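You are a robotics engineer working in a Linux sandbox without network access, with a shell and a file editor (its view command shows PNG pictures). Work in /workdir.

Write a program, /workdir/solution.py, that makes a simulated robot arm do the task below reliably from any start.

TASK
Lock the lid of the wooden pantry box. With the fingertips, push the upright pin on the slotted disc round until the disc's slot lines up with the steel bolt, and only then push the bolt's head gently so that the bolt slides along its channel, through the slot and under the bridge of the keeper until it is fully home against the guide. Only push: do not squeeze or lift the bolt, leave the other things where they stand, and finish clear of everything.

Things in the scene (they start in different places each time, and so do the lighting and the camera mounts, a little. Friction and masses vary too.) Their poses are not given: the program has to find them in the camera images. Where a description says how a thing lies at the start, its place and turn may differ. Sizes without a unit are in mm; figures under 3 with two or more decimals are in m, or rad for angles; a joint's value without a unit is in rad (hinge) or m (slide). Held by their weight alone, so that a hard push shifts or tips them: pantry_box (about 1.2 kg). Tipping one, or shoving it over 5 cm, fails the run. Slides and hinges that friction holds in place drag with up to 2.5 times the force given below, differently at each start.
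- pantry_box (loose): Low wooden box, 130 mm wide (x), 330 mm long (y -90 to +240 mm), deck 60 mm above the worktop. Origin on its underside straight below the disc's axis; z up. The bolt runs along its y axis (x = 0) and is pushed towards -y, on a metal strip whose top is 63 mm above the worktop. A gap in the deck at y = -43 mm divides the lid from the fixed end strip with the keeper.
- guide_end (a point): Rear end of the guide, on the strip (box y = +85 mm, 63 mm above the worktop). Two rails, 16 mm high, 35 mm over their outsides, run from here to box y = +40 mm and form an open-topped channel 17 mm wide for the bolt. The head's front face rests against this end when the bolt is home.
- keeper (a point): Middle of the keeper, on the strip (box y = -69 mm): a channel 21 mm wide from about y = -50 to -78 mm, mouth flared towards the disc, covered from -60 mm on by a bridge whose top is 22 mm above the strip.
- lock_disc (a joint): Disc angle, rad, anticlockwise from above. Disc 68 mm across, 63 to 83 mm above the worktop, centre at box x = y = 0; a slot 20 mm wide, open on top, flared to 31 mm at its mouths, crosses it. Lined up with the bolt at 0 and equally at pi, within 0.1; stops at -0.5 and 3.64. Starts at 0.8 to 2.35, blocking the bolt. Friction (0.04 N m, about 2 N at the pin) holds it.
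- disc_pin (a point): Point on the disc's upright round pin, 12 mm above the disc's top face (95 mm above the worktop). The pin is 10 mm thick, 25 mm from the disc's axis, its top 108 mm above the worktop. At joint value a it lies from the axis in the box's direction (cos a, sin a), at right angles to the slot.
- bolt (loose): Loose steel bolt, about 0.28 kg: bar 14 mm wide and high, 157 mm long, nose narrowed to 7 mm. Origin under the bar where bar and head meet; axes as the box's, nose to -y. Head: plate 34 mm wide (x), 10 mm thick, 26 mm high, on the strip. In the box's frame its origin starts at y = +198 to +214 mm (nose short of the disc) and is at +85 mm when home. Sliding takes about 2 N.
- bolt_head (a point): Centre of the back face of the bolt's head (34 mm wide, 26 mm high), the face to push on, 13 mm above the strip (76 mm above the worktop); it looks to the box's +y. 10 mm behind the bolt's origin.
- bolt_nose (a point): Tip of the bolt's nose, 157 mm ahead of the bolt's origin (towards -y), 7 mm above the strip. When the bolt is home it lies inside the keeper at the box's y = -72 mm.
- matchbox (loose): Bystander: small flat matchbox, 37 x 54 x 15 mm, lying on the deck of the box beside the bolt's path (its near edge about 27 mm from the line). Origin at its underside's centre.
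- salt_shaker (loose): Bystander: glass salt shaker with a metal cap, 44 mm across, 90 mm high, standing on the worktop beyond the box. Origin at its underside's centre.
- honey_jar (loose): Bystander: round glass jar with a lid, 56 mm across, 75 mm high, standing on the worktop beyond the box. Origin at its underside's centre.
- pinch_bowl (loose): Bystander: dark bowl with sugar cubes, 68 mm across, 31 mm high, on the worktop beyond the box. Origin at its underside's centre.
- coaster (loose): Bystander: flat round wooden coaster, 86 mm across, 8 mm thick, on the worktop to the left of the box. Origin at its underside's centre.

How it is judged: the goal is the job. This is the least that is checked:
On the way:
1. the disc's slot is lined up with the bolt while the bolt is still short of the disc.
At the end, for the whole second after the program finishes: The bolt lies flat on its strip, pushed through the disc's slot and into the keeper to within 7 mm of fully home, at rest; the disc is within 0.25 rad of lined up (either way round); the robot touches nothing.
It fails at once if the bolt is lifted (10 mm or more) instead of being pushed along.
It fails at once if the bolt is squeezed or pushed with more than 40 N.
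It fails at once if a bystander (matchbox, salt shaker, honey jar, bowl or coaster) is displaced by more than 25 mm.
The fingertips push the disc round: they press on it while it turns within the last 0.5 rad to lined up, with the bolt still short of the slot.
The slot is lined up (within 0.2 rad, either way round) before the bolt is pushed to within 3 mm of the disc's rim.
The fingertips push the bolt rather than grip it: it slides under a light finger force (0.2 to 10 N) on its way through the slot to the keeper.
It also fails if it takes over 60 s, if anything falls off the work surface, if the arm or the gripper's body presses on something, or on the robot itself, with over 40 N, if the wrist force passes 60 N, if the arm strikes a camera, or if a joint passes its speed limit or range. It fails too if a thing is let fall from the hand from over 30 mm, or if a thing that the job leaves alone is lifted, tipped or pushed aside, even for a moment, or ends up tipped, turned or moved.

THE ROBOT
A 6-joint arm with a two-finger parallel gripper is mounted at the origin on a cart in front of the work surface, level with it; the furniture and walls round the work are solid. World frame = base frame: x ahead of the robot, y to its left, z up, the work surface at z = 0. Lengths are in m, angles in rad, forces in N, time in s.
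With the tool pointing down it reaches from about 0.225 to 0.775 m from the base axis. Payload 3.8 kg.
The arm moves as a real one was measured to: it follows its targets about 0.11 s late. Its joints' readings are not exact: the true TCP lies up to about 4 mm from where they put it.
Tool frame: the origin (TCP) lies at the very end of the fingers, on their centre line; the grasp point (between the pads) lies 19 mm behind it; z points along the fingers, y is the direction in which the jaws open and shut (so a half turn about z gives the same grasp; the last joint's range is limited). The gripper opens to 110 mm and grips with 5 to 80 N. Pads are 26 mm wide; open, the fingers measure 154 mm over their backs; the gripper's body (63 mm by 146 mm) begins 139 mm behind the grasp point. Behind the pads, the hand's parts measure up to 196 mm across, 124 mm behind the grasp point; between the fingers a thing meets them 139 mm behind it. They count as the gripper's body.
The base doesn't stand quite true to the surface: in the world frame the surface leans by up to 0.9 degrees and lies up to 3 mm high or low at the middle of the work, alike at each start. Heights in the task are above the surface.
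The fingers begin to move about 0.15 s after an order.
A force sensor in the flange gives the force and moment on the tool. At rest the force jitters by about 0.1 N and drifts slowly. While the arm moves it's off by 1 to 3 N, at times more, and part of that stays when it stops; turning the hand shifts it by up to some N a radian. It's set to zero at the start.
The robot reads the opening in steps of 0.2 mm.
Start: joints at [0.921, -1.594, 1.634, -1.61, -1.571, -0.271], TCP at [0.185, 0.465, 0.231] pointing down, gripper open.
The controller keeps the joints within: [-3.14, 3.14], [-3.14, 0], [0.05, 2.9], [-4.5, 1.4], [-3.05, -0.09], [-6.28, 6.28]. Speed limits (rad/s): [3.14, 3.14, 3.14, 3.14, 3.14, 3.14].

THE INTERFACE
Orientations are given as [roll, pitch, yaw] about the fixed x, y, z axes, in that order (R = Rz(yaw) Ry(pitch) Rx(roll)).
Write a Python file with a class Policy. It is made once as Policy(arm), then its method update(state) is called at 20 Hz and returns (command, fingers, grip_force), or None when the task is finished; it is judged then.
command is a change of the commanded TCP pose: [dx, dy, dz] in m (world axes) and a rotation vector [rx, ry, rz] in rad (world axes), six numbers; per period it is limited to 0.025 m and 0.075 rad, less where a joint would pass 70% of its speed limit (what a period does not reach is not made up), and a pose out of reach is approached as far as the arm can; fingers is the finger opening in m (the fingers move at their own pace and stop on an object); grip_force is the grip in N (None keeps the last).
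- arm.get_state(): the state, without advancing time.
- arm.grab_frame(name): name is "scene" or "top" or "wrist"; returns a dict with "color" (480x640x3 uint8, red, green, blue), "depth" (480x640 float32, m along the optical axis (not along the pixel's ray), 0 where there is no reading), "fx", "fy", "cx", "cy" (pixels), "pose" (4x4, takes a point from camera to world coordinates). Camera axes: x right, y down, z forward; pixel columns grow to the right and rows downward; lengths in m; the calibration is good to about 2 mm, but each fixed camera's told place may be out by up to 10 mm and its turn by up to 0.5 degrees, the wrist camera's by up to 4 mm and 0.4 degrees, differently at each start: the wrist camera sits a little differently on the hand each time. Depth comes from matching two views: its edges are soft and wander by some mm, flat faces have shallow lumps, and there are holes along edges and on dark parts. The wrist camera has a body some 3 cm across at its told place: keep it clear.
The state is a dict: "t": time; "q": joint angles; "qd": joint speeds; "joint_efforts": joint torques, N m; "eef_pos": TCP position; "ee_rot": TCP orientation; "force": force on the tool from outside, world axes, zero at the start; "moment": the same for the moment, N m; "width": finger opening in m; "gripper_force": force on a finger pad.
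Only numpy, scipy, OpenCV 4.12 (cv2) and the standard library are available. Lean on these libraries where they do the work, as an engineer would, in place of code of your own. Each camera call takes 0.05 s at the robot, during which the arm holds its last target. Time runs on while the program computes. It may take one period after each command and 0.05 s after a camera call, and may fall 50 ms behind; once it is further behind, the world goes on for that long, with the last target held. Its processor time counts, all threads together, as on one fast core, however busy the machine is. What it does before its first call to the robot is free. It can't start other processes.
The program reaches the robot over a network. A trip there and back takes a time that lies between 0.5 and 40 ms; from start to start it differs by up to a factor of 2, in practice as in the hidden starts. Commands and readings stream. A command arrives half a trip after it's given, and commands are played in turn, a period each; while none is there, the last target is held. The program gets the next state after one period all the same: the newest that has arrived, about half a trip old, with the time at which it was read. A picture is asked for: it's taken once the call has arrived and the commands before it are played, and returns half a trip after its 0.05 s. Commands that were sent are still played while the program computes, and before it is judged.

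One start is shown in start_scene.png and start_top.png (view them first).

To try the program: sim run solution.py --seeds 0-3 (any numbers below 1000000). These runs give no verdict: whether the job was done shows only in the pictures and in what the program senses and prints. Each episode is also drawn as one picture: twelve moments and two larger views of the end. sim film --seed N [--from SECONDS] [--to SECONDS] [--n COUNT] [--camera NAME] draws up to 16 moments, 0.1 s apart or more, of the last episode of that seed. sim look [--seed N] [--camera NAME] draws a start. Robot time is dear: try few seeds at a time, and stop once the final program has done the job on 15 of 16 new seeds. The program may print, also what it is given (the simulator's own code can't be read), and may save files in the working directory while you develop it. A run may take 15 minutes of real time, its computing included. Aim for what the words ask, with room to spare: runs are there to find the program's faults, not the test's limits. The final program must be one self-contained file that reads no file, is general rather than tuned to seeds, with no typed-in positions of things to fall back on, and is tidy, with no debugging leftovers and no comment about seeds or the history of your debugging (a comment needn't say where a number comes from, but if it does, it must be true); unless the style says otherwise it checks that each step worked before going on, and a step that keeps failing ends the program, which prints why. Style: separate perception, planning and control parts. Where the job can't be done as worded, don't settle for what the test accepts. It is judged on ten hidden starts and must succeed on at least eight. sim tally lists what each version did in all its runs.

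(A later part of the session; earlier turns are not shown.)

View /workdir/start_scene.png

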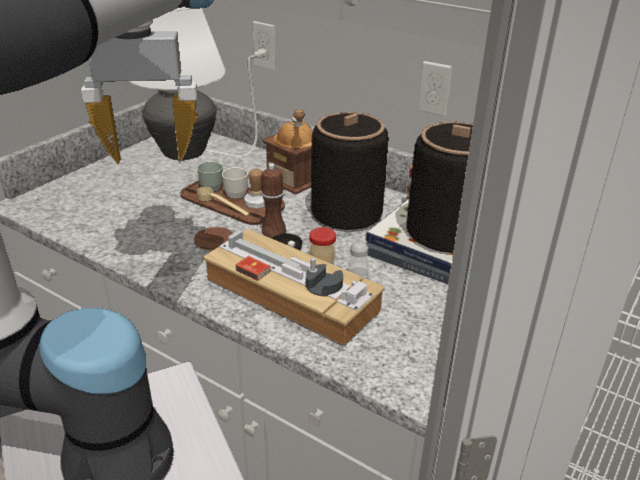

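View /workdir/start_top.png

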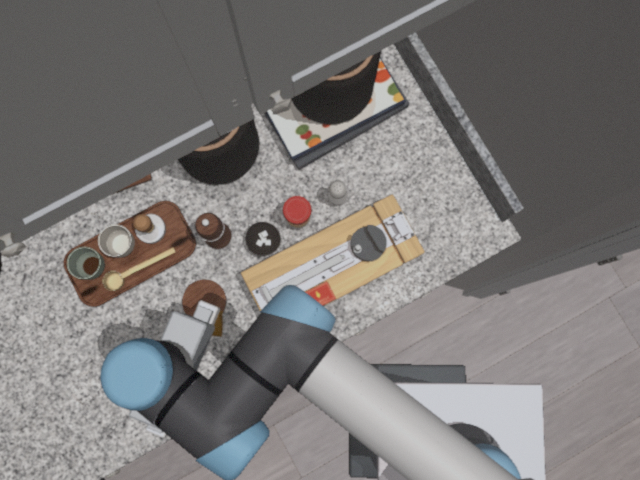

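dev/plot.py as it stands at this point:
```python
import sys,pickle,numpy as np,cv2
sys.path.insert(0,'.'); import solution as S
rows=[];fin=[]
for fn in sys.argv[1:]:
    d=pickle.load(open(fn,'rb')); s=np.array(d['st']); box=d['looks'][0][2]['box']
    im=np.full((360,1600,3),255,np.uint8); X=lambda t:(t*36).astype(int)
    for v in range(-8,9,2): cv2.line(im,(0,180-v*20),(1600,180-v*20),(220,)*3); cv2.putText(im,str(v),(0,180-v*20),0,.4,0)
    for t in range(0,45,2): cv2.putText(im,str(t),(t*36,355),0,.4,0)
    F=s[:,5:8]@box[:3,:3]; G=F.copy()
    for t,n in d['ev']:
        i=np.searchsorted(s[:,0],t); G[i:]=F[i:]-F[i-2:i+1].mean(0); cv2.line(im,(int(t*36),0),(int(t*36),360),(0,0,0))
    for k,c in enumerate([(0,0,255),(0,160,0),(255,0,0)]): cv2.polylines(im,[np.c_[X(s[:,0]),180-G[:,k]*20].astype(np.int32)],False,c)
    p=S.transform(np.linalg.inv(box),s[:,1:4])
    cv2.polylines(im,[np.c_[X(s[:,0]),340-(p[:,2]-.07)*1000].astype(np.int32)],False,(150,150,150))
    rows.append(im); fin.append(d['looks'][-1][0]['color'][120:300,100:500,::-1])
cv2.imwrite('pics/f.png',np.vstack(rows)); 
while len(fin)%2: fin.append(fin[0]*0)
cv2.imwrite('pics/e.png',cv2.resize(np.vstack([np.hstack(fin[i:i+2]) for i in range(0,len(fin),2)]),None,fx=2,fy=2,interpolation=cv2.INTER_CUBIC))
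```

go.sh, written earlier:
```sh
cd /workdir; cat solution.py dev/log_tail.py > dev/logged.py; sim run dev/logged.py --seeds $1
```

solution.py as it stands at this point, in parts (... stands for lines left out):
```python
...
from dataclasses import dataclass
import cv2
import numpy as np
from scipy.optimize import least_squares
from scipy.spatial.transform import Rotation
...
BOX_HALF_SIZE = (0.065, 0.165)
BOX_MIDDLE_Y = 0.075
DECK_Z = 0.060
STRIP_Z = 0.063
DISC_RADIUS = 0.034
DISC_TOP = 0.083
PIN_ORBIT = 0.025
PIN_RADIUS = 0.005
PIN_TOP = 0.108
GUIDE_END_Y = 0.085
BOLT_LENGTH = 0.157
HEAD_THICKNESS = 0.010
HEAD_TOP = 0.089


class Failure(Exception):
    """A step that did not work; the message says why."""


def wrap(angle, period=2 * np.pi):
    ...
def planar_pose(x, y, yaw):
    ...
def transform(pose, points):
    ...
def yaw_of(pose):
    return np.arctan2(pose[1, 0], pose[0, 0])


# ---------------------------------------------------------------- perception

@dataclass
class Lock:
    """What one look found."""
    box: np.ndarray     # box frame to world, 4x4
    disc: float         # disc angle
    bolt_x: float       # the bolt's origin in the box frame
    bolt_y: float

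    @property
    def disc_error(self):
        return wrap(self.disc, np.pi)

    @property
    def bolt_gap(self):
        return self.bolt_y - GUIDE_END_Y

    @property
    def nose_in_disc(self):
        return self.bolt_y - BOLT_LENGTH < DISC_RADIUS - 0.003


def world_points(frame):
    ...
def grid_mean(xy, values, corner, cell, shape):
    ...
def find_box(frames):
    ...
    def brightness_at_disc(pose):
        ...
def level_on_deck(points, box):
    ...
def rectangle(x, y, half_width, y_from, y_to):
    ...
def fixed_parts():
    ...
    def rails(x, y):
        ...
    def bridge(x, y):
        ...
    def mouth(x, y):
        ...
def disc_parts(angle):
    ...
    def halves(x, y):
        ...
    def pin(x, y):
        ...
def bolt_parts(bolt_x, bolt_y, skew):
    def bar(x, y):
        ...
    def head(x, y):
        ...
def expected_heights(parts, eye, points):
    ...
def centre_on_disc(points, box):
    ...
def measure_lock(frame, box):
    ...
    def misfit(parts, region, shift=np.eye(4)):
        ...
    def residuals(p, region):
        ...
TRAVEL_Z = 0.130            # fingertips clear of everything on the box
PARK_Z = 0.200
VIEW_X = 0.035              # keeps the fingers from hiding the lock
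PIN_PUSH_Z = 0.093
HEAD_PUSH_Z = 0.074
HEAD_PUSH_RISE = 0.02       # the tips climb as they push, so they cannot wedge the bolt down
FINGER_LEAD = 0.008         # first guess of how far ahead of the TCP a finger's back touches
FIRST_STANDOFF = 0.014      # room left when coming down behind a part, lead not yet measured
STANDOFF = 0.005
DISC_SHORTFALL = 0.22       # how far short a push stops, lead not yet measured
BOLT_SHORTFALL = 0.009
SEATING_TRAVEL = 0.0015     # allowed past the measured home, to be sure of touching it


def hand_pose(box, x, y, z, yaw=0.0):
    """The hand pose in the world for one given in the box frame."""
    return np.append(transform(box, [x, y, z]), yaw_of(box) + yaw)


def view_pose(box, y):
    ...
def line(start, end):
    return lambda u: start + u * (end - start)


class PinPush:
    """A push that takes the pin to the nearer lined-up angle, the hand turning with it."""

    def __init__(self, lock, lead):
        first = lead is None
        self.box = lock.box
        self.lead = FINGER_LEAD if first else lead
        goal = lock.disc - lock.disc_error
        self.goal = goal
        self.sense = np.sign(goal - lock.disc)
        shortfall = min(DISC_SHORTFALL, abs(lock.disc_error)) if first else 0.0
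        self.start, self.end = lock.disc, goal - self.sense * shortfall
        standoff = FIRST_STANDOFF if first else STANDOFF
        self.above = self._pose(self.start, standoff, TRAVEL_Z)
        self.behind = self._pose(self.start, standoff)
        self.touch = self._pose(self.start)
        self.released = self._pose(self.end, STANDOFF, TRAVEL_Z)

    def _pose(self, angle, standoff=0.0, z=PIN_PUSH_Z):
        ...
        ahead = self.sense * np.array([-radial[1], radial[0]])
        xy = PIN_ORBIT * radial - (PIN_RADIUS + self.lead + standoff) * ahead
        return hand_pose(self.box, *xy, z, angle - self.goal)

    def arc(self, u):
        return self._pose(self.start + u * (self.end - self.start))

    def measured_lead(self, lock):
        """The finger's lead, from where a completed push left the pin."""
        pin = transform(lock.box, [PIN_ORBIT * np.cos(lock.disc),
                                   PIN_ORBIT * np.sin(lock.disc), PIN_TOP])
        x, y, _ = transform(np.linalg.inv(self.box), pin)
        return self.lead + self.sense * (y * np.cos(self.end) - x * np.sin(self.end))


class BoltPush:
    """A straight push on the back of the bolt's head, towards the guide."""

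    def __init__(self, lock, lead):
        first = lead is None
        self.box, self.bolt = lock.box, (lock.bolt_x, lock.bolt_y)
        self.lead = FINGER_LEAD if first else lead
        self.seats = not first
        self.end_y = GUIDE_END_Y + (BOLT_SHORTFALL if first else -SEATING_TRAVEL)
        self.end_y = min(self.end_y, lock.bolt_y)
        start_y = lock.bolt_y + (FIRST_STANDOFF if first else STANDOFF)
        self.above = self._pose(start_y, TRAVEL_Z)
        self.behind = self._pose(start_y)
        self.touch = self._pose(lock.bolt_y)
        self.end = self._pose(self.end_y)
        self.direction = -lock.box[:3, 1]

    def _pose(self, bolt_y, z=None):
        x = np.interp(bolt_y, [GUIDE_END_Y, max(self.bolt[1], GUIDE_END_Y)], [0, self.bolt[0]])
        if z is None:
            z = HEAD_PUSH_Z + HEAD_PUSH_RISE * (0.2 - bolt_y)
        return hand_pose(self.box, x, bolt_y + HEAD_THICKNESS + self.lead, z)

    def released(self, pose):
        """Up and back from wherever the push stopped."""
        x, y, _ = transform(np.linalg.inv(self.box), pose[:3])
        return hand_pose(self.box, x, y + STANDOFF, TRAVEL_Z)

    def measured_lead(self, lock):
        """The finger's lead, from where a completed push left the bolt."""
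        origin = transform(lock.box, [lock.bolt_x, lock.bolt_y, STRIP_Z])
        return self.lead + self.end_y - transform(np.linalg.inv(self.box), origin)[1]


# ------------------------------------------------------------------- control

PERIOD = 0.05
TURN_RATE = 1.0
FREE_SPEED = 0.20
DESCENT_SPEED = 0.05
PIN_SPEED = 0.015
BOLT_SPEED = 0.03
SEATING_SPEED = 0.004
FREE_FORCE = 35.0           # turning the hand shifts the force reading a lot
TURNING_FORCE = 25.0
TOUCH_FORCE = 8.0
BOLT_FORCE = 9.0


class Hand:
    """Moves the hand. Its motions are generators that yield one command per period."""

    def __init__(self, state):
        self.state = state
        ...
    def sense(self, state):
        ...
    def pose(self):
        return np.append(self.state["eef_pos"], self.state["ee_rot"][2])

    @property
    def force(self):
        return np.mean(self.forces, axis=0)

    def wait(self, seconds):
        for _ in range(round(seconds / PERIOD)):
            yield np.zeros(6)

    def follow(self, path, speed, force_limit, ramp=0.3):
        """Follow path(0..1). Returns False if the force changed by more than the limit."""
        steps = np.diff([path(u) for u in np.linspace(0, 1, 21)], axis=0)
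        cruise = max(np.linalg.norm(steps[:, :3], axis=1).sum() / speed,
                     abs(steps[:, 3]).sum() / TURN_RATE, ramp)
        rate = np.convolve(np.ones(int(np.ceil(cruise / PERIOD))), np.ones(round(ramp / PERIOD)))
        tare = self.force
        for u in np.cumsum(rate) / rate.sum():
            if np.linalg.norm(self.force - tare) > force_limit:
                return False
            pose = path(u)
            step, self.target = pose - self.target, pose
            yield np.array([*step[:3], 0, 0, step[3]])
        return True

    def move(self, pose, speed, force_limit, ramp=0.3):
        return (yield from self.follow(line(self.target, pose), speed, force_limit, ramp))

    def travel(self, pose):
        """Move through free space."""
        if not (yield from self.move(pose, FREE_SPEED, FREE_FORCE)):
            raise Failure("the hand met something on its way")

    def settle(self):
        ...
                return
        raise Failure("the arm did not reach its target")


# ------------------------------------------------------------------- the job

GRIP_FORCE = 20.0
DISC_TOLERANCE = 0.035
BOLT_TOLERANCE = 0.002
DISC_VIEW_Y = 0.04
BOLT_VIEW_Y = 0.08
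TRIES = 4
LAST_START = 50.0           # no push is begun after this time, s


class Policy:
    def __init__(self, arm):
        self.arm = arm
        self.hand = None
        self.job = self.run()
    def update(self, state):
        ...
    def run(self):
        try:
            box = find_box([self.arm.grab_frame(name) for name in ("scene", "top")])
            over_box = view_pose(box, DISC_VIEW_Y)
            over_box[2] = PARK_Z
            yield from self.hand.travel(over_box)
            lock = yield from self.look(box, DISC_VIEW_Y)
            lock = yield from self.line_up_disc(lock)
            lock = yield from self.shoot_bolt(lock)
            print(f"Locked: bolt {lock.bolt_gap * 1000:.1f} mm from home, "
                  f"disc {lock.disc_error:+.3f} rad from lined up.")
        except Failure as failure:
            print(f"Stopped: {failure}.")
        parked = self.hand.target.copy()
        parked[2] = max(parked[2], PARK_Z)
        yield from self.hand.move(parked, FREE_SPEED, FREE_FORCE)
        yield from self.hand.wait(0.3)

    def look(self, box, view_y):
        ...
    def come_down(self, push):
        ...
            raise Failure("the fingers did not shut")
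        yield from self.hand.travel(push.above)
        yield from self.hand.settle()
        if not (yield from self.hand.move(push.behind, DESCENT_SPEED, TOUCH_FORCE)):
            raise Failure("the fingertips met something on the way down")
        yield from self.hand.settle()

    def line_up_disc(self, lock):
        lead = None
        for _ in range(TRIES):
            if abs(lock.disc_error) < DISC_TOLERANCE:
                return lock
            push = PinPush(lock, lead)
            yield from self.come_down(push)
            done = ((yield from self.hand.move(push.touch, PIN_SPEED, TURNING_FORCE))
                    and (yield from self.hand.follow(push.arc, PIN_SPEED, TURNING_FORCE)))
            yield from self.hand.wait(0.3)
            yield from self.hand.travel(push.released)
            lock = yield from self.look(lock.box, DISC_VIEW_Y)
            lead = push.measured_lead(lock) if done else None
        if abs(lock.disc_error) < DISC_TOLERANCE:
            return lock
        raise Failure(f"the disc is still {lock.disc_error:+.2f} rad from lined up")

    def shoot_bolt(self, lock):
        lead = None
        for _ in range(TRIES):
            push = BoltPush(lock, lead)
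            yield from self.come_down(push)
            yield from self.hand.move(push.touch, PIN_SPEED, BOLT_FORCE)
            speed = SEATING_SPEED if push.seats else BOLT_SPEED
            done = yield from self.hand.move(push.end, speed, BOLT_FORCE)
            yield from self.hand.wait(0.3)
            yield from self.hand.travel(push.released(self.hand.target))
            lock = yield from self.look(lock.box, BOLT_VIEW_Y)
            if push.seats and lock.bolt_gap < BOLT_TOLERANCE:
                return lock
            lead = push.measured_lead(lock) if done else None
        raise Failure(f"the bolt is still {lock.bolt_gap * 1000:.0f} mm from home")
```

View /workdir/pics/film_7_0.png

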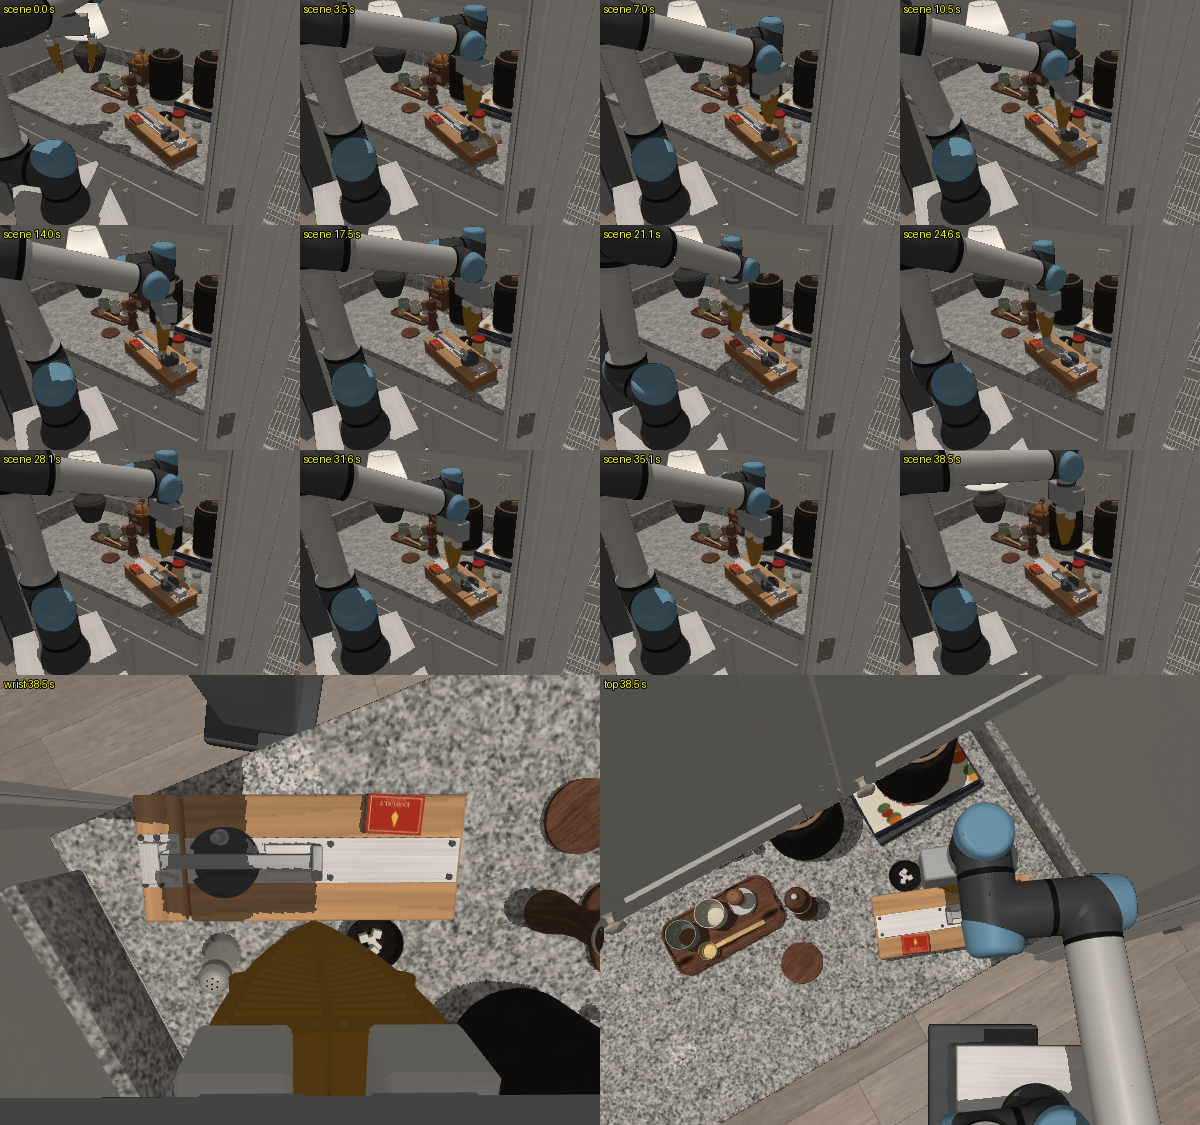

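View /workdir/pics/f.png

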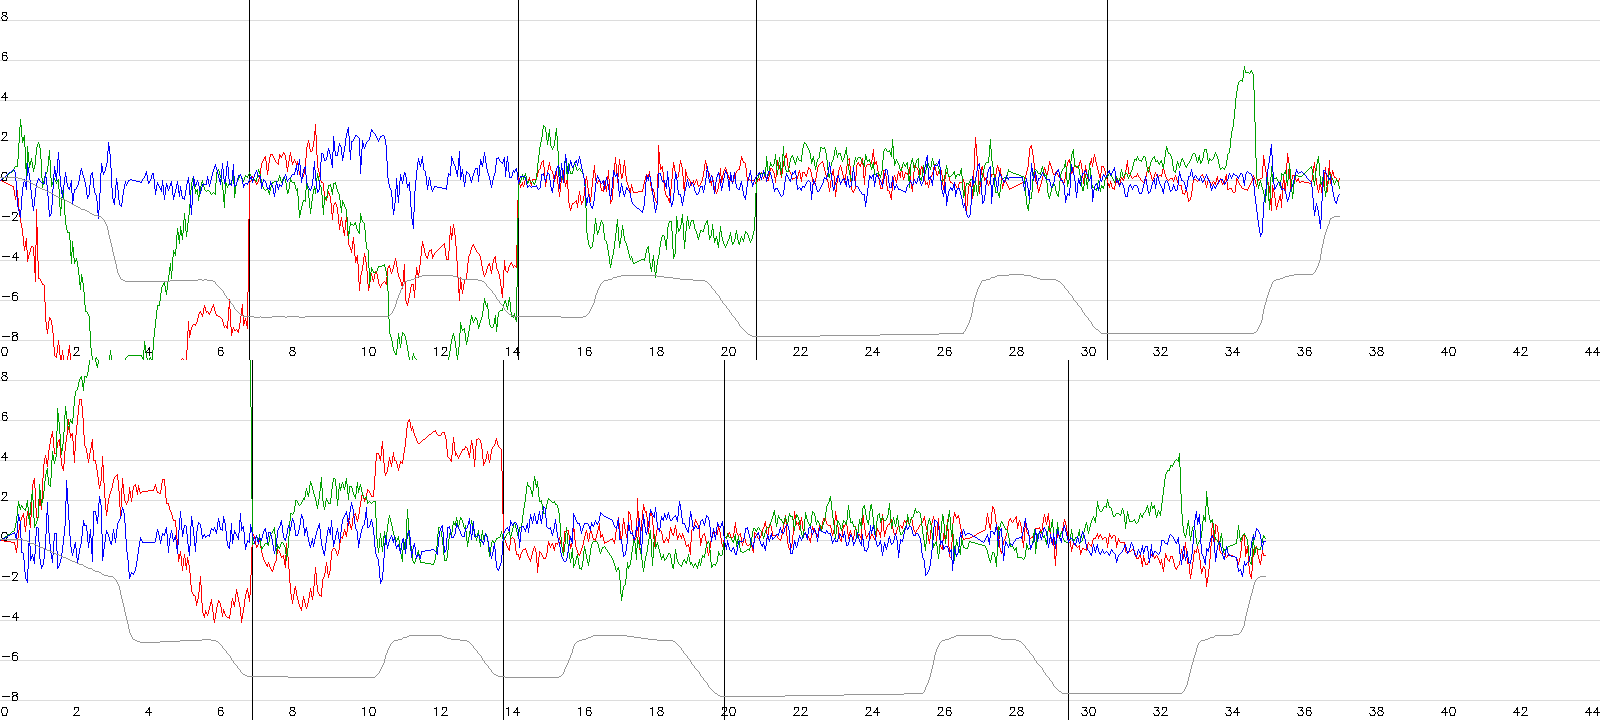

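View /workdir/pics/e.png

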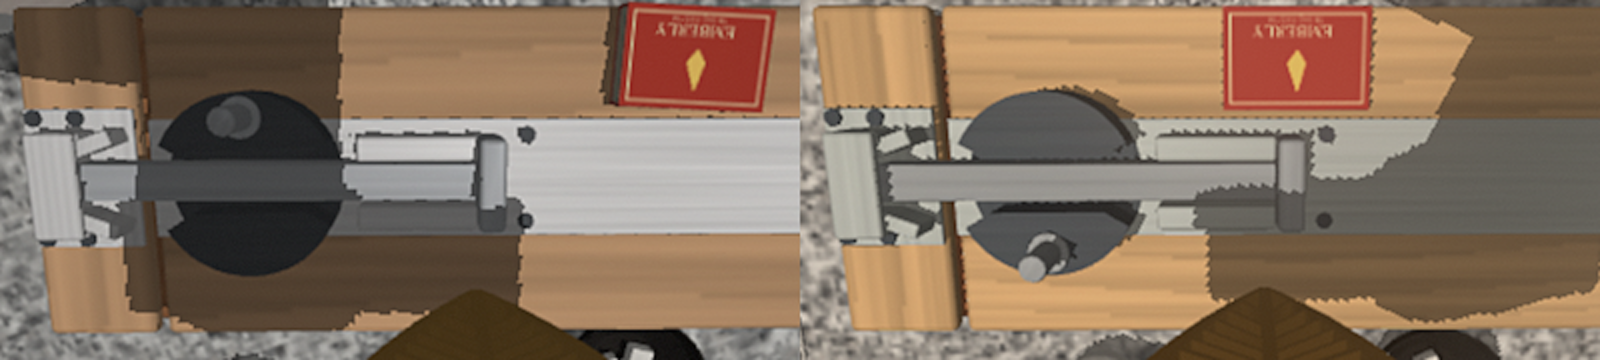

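```bash
cd /workdir; python3 - <<'E'
s=open('solution.py').read()
def rep(a,b):
    global s
    assert s.count(a)==1,a
    s=s.replace(a,b)
rep('''
    @property
    def nose_in_disc(self):
        return self.bolt_y - BOLT_LENGTH < DISC_RADIUS - 0.003
''','')
rep('''STANDOFF = 0.005
''','''STANDOFF = 0.006
''')
rep('''SEATING_TRAVEL = 0.0015     # allowed past the measured home, to be sure of touching it
''','''SEATING_RANGE = 0.003       # the stop is felt for within this distance of the measured home
''')
rep('''    def __init__(self, lock, lead):
        first = lead is None
        self.box = lock.box
        self.lead = FINGER_LEAD if first else lead
        goal = lock.disc - lock.disc_error
        self.goal = goal
        self.sense = np.sign(goal - lock.disc)
        shortfall = min(DISC_SHORTFALL, abs(lock.disc_error)) if first else 0.0
        self.start, self.end = lock.disc, goal - self.sense * shortfall
''','''    def __init__(self, lock, leads):
        first = leads is None
        self.box = lock.box
        self.goal = lock.disc - lock.disc_error
        self.sense = -1 if lock.disc_error > 0 else 1
        self.lead = FINGER_LEAD if first else leads[self.sense]
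        shortfall = min(DISC_SHORTFALL, abs(lock.disc_error)) if first else 0.0
        self.start, self.end = lock.disc, self.goal - self.sense * shortfall
''')
rep('''    def measured_lead(self, lock):
        """The finger's lead, from where a completed push left the pin."""
''','''    def measured_leads(self, lock):
        """The lead for either sense of turning, from where a completed push left the pin.

        An offset of the camera that adds to one finger's lead takes from the other's.
        """
''')
rep('''        return self.lead + self.sense * (y * np.cos(self.end) - x * np.sin(self.end))
''','''        lead = self.lead + self.sense * (y * np.cos(self.end) - x * np.sin(self.end))
        return {self.sense: lead, -self.sense: 2 * FINGER_LEAD - lead}
''')
rep('''        self.end_y = GUIDE_END_Y + (BOLT_SHORTFALL if first else -SEATING_TRAVEL)
        self.end_y = min(self.end_y, lock.bolt_y)
''','''        self.end_y = min(GUIDE_END_Y + (BOLT_SHORTFALL if first else SEATING_RANGE), lock.bolt_y)
''')
rep('''        self.touch = self._pose(lock.bolt_y)
        self.end = self._pose(self.end_y)
        self.direction = -lock.box[:3, 1]
''','''        self.touch = self._pose(lock.bolt_y)
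        self.end = self._pose(self.end_y)
        self.past_home = self._pose(GUIDE_END_Y - SEATING_RANGE)
''')
rep('''        x = np.interp(bolt_y, [GUIDE_END_Y, max(self.bolt[1], GUIDE_END_Y)], [0, self.bolt[0]])
''','''        x = self.head_x * (bolt_y - GUIDE_END_Y) / BOLT_STROKE
''')
rep('''        self.box, self.bolt = lock.box, (lock.bolt_x, lock.bolt_y)
''','''        self.box, self.head_x = lock.box, lock.bolt_x
''')
rep('''HEAD_PUSH_Z + HEAD_PUSH_RISE * (0.2 - bolt_y)''','''HEAD_PUSH_Z + HEAD_PUSH_RISE * (GUIDE_END_Y + BOLT_STROKE - bolt_y)''')
rep('''BOLT_LENGTH = 0.157
''','''BOLT_LENGTH = 0.157
BOLT_STROKE = 0.120
''')
rep('''PIN_SPEED = 0.015
BOLT_SPEED = 0.03
SEATING_SPEED = 0.004
''','''PUSH_SPEED = 0.015
SLIDE_SPEED = 0.03
SEATING_SPEED = 0.003
''')
s=s.replace('PIN_SPEED','PUSH_SPEED')
rep('''BOLT_FORCE = 9.0
''','''SLIDE_FORCE = 7.0
SEATING_FORCE = 2.5         # on top of the force it takes to slide the bolt
''')
rep('''    def move(self, pose, speed, force_limit, ramp=0.3):
        return (yield from self.follow(line(self.target, pose), speed, force_limit, ramp))
''','''    def move(self, pose, speed, force_limit):
        return (yield from self.follow(line(self.target, pose), speed, force_limit))
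''')
rep('speed, force_limit, ramp=0.3):','speed, force_limit):')
rep('TURN_RATE, ramp)','TURN_RATE, RAMP)'); rep('round(ramp / PERIOD)','round(RAMP / PERIOD)')
rep('''TURN_RATE = 1.0
''','''RAMP = 0.3                  # time to reach full speed
TURN_RATE = 1.0
''')
rep('''DISC_TOLERANCE = 0.035
BOLT_TOLERANCE = 0.002
''','''DISC_AIM = 0.035            # the disc is pushed until it is this close to lined up
DISC_LIMIT = 0.1            # further off than this, it does not count as lined up
BOLT_TOLERANCE = 0.0015
''')
rep('''TRIES = 4
LAST_START = 50.0 ''','''TRIES = 4
LAST_START = 48.0 ''')
s=s[:s.index('    def line_up_disc')]+'''    def line_up_disc(self, lock):
        leads = None
        for _ in range(TRIES):
            if abs(lock.disc_error) < DISC_AIM:
                break
            push = PinPush(lock, leads)
            yield from self.come_down(push)
            done = ((yield from self.hand.move(push.touch, PUSH_SPEED, TURNING_FORCE))
                    and (yield from self.hand.follow(push.arc, PUSH_SPEED, TURNING_FORCE)))
            yield from self.hand.wait(0.3)
            yield from self.hand.travel(push.released if done else self.hand.raised(TRAVEL_Z))
            lock = yield from self.look(lock.box, DISC_VIEW_Y)
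            leads = push.measured_leads(lock) if done else None
        self.check_disc(lock)
        return lock

    def shoot_bolt(self, lock):
        lead = None
        for _ in range(TRIES):
            push = BoltPush(lock, lead)
            yield from self.come_down(push)
            speed = PUSH_SPEED if push.seats else SLIDE_SPEED
            done = ((yield from self.hand.move(push.touch, PUSH_SPEED, SLIDE_FORCE))
                    and (yield from self.hand.move(push.end, speed, SLIDE_FORCE)))
            if done and push.seats:
                yield from self.hand.wait(0.2)
                yield from self.hand.move(push.past_home, SEATING_SPEED, SEATING_FORCE)
            stopped_at = self.hand.target
            yield from self.hand.wait(0.2)
            yield from self.hand.travel(push.released(stopped_at))
            lock = yield from self.look(lock.box, BOLT_VIEW_Y)
            self.check_disc(lock)
            if push.seats and lock.bolt_gap < BOLT_TOLERANCE:
                return lock
            near_home = lock.bolt_gap < 2 * BOLT_SHORTFALL
            lead = push.measured_lead(lock, stopped_at) if near_home else None
        raise Failure(f"the bolt is still {lock.bolt_gap * 1000:.0f} mm from home")

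    @staticmethod
    def check_disc(lock):
        if abs(lock.disc_error) > DISC_LIMIT:
            raise Failure(f"the disc is {lock.disc_error:+.2f} rad from lined up")
'''
rep('''    def measured_lead(self, lock):
        """The finger's lead, from where a completed push left the bolt."""
        origin = transform(lock.box, [lock.bolt_x, lock.bolt_y, STRIP_Z])
        return self.lead + self.end_y - transform(np.linalg.inv(self.box), origin)[1]
''','''    @staticmethod
    def measured_lead(lock, pose):
        """The finger's lead, from where a push that stopped at pose left the bolt."""
        return transform(np.linalg.inv(lock.box), pose[:3])[1] - lock.bolt_y - HEAD_THICKNESS
''')
rep('''        self.end_y = min(''','''        end_y = min(''');rep('self._pose(self.end_y)','self._pose(end_y)')
rep('''    def wait(self, seconds):''','''    def raised(self, z):
        """The pose straight above the present target, at height z or more."""
        return np.maximum(self.target, [-np.inf, -np.inf, z, -np.inf])

    def wait(self, seconds):''')
rep('''        parked = self.hand.target.copy()
        parked[2] = max(parked[2], PARK_Z)
        yield from self.hand.move(parked, FREE_SPEED, FREE_FORCE)
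''','''        yield from self.hand.move(self.hand.raised(PARK_Z), FREE_SPEED, FREE_FORCE)
''')
open('solution.py','w').write(s)
E
mkdir -p data/old; mv data/r_* data/old; bash dev/go.sh 2-7
cat > dev/clear.py <<'E'
import sys,pickle,numpy as np
sys.path.insert(0,'.'); import solution as S
from scipy.spatial import cKDTree
def fk(q):
    T=np.diag([-1.,-1,1,1]); out=[]
    for t,d,a,al in zip(q,[.1625,0,0,.1333,.0997,.0996],[0,-.425,-.3922,0,0,0],[np.pi/2,0,0,np.pi/2,-np.pi/2,0]):
        c,s,ca,sa=np.cos(t),np.sin(t),np.cos(al),np.sin(al)
        T=T@np.array([[c,-s*ca,s*sa,a*c],[s,c*ca,-c*sa,a*s],[0,sa,ca,d],[0,0,0,1]]); out.append(T)
    return out
for fn in sys.argv[1:]:
    d=pickle.load(open(fn,'rb')); s=np.array(d['st']); box=d['looks'][0][2]['box']
    P=np.vstack([p[v] for p,v in map(S.world_points,d['fixed'])])
    P=P[(P[:,2]>.115)&(P[:,2]<.9)&(P[:,0]>.33)&((P[:,1]<-.03)|(P[:,0]+.3*P[:,1]>.52))]
    dd,_=cKDTree(P).query(P,12); P=P[dd[:,-1]<.008]; tr=cKDTree(P); res={}
    for r in s[50::4]:
        T=fk(r[8:14]); o=[t[:3,3] for t in T]; z=T[2][:3,2]; tcp=r[1:4]; y=np.array([-np.sin(r[4]),np.cos(r[4]),0]); x=np.array([np.cos(r[4]),np.sin(r[4]),0]); U=np.array([0,0,1])
        for n,pts,rad in[('w1',[o[2]+z*k for k in(-.03,0,.05,.1)]+[o[3]],.05),('w3',[o[4]+U*k for k in(.04,0,-.05,-.1)],.045),('body',[tcp+U*h+y*k for k in(-.05,0,.05) for h in(.18,.22)],.04),('fing',[tcp+U*h+y*k for h,k in((.12,.035),(.12,-.035),(.06,.015),(.06,-.015))],.025),('cam',[tcp+U*.221-x*.078],.02)]:
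            e,i=tr.query(pts); k=e.argmin()
            if n not in res or e[k]-rad<res[n][0]: res[n]=(e[k]-rad,r[0],P[i[k]])
    print(fn,box[:2,3].round(3),round(S.yaw_of(box),2),' '.join('%s %.0f@%.0f%s'%(n,v[0]*1000,v[1],v[2].round(2)) for n,v in res.items()))
E
python3 dev/clear.py data/old/r_* data/r_*; python3 dev/plot.py data/r_*
```

View /workdir/pics/f.png

View /workdir/pics/e.png

```text
seed 2: ran (36.78 s, 1.1 s of it while the program computed)
  peaks (forces smoothed over 0.04 s; joint_speed as a share of its limit): {'wrist_N': 5.69, 'joint_speed': 0.45}
  printed:
    coarse [431.  104.1] 0.175
    t=3.7 box [428.3 103.8   3.5] yaw 0.1687 disc 0.970 bolt x -0.1 y 209.4
       PinPush lead 8.0 t=3.7
    t=11.3 box [428.3 103.8   3.5] yaw 0.1711 disc 0.253 bolt x 0.6 y 209.5
       PinPush lead 7.1 t=11.3
    t=16.6 box [428.1 103.8   3.5] yaw 0.1691 disc 0.012 bolt x 0.6 y 209.4
       BoltPush lead 8.0 t=16.6
    t=26.9 box [427.3 104.1   3.3] yaw 0.1644 disc 0.025 bolt x -1.6 y 93.3
       BoltPush lead 8.3 t=26.9
    t=34.4 box [427.4 103.9   3.2] yaw 0.1644 disc 0.017 bolt x -1.3 y 84.9
    Locked: bolt -0.1 mm from home, disc +0.017 rad from lined up.
    /workdir/data/r_4310_1041.pkl
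seed 3: ran (36.62 s, 1.1 s of it while the program computed)
  peaks (forces smoothed over 0.04 s; joint_speed as a share of its limit): {'wrist_N': 5.35, 'joint_speed': 0.43}
  printed:
    coarse [423.7 147.5] 0.349
    t=3.8 box [420.2 156.7   7.9] yaw 0.3396 disc 0.857 bolt x -0.7 y 202.6
       PinPush lead 8.0 t=3.8
    t=11.0 box [420.  156.7   7.9] yaw 0.3413 disc 0.301 bolt x -0.3 y 203.2
       PinPush lead 5.8 t=11.0
    t=16.5 box [420.1 156.6   8. ] yaw 0.3422 disc -0.004 bolt x 0.1 y 203.4
       BoltPush lead 8.0 t=16.5
    t=26.6 box [419.3 157.1   7.9] yaw 0.3420 disc -0.009 bolt x -1.6 y 94.5
       BoltPush lead 6.8 t=26.6
    t=34.3 box [419.2 157.4   7.9] yaw 0.3420 disc -0.017 bolt x -1.0 y 84.1
    Locked: bolt -0.9 mm from home, disc -0.017 rad from lined up.
    /workdir/data/r_4236_1475.pkl
seed 4: ran (37.88 s, 1.11 s of it while the program computed)
  peaks (forces smoothed over 0.04 s; joint_speed as a share of its limit): {'wrist_N': 5.27, 'joint_speed': 0.46}
  printed:
    coarse [436.1  85.2] 0.244
    t=3.7 box [444.8  86.8   3.5] yaw 0.2337 disc 1.461 bolt x 0.0 y 203.7
       PinPush lead 8.0 t=3.7
    t=12.7 box [445.   87.1   3.4] yaw 0.2356 disc 0.235 bolt x 0.2 y 203.4
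       PinPush lead 7.4 t=12.7
    t=18.0 box [445.   86.8   3.4] yaw 0.2365 disc -0.029 bolt x 0.1 y 203.8
       BoltPush lead 8.0 t=18.0
    t=28.1 box [444.7  86.7   3.4] yaw 0.2348 disc -0.048 bolt x -1.0 y 92.0
       BoltPush lead 10.0 t=28.1
    t=35.5 box [444.6  87.    3.3] yaw 0.2317 disc -0.047 bolt x -1.1 y 84.6
    Locked: bolt -0.4 mm from home, disc -0.047 rad from lined up.
    /workdir/data/r_4361_852.pkl
seed 5: ran (37.67 s, 1.15 s of it while the program computed)
  peaks (forces smoothed over 0.04 s; joint_speed as a share of its limit): {'wrist_N': 6.54, 'joint_speed': 0.43}
  printed:
    coarse [401.6 160.6] 0.209
    t=3.7 box [400.3 161.5   1.7] yaw 0.2053 disc 1.847 bolt x -0.2 y 210.4
       PinPush lead 8.0 t=3.7
    t=12.2 box [400.4 161.6   1.7] yaw 0.2100 disc 2.901 bolt x 0.6 y 210.5
       PinPush lead 7.5 t=12.2
    t=17.7 box [400.2 161.5   1.7] yaw 0.2058 disc 3.145 bolt x -0.1 y 210.1
       BoltPush lead 8.0 t=17.7
    t=28.0 box [399.4 161.5   1.5] yaw 0.2006 disc 3.147 bolt x -2.2 y 93.7
       BoltPush lead 8.2 t=28.0
    t=35.2 box [399.5 161.6   1.5] yaw 0.2069 disc 3.152 bolt x -1.5 y 85.1
    Locked: bolt 0.1 mm from home, disc +0.011 rad from lined up.
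    /workdir/data/r_4015_1606.pkl
seed 6: ran (37.28 s, 1.02 s of it while the program computed)
  peaks (forces smoothed over 0.04 s; joint_speed as a share of its limit): {'wrist_N': 4.34, 'joint_speed': 0.42}
  printed:
    coarse [402.7 161.9] 0.279
    t=3.7 box [401.7 168.1   8.2] yaw 0.2713 disc 1.025 bolt x 0.3 y 206.0
       PinPush lead 8.0 t=3.7
    t=11.5 box [401.8 168.2   8.2] yaw 0.2740 disc 0.373 bolt x 0.8 y 206.3
       PinPush lead 4.1 t=11.5
    t=17.1 box [401.7 168.3   8.2] yaw 0.2723 disc -0.006 bolt x 0.4 y 206.2
       BoltPush lead 8.0 t=17.1
    t=27.2 box [401.2 168.5   8.1] yaw 0.2714 disc -0.016 bolt x -1.5 y 96.7
       BoltPush lead 5.0 t=27.2
    t=34.9 box [401.1 168.6   8.2] yaw 0.2694 disc 0.002 bolt x -1.3 y 84.6
    Locked: bolt -0.4 mm from home, disc +0.002 rad from lined up.
    /workdir/data/r_4026_1619.pkl
seed 7: ran (37.88 s, 1.06 s of it while the program computed)
  peaks (forces smoothed over 0.04 s; joint_speed as a share of its limit): {'wrist_N': 4.9, 'joint_speed': 0.46}
  printed:
    coarse [444.1  85.2] 0.244
    t=3.8 box [443.9  88.    6. ] yaw 0.2175 disc 1.769 bolt x -0.4 y 210.9
       PinPush lead 8.0 t=3.8
    t=12.6 box [444.1  88.1   5.9] yaw 0.2232 disc 2.924 bolt x 0.7 y 210.4
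       PinPush lead 8.0 t=12.6
    t=17.9 box [443.8  88.1   5.9] yaw 0.2221 disc 3.153 bolt x 0.4 y 210.4
       BoltPush lead 8.0 t=17.9
    t=28.3 box [443.6  88.2   5.8] yaw 0.2192 disc 3.153 bolt x -1.3 y 93.1
       BoltPush lead 8.8 t=28.3
    t=35.5 box [443.6  88.2   5.7] yaw 0.2215 disc 3.163 bolt x -1.0 y 84.9
    Locked: bolt -0.1 mm from home, disc +0.022 rad from lined up.
    /workdir/data/r_4441_852.pkl
seed 2 drawn, picture: /workdir/pics/film_13_2.png
seed 3 drawn, picture: /workdir/pics/film_13_3.png
seed 4 drawn, picture: /workdir/pics/film_13_4.png
seed 5 drawn, picture: /workdir/pics/film_13_5.png
seed 6 drawn, picture: /workdir/pics/film_13_6.png
seed 7 drawn, picture: /workdir/pics/film_13_7.png
6 run
data/old/r_4244_877.pkl [0.427 0.094] 0.15 w1 68@4[ 0.43 -0.12  0.47] w3 75@20[0.5  0.39 0.5 ] body 87@21[0.43 0.46 0.16] fing 74@21[0.42 0.45 0.14] cam 200@21[0.42 0.46 0.16]
data/old/r_4532_837.pkl [0.459 0.077] 0.48 w1 37@15[ 0.42 -0.12  0.43] w3 111@35[0.58 0.25 0.51] body 74@15[ 0.55 -0.04  0.32] fing 109@15[ 0.56 -0.04  0.2 ] cam 95@8[ 0.5  -0.07  0.31]
data/r_4015_1606.pkl [0.4   0.162] 0.21 w1 109@3[ 0.45 -0.1   0.53] w3 78@28[0.51 0.32 0.52] body 91@21[0.43 0.47 0.16] fing 57@21[0.42 0.46 0.12] cam 196@6[0.51 0.39 0.46]
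data/r_4026_1619.pkl [0.402 0.168] 0.27 w1 108@16[ 0.44 -0.11  0.43] w3 80@27[0.51 0.33 0.53] body 99@21[0.42 0.47 0.16] fing 70@20[0.42 0.46 0.14] cam 207@36[0.51 0.33 0.53]
data/r_4236_1475.pkl [0.42  0.157] 0.34 w1 96@15[ 0.44 -0.12  0.46] w3 78@27[0.52 0.32 0.53] body 99@20[0.41 0.46 0.16] fing 72@20[0.41 0.45 0.14] cam 196@35[0.51 0.34 0.5 ]
data/r_4310_1041.pkl [0.428 0.104] 0.17 w1 62@15[ 0.43 -0.12  0.44] w3 73@19[0.49 0.39 0.5 ] body 88@20[0.41 0.47 0.16] fing 77@20[0.42 0.46 0.16] cam 159@8[ 0.47 -0.1   0.32]
data/r_4361_852.pkl [0.445 0.087] 0.23 w1 47@17[ 0.42 -0.12  0.46] w3 76@19[0.51 0.33 0.52] body 92@17[ 0.55 -0.05  0.33] fing 95@21[0.41 0.46 0.15] cam 108@9[ 0.5  -0.08  0.33]
data/r_4441_852.pkl [0.444 0.088] 0.22 w1 57@3[ 0.43 -0.12  0.53] w3 65@19[0.51 0.32 0.52] body 101@21[0.42 0.46 0.15] fing 88@21[0.42 0.45 0.12] cam 188@6[0.57 0.26 0.49]
```

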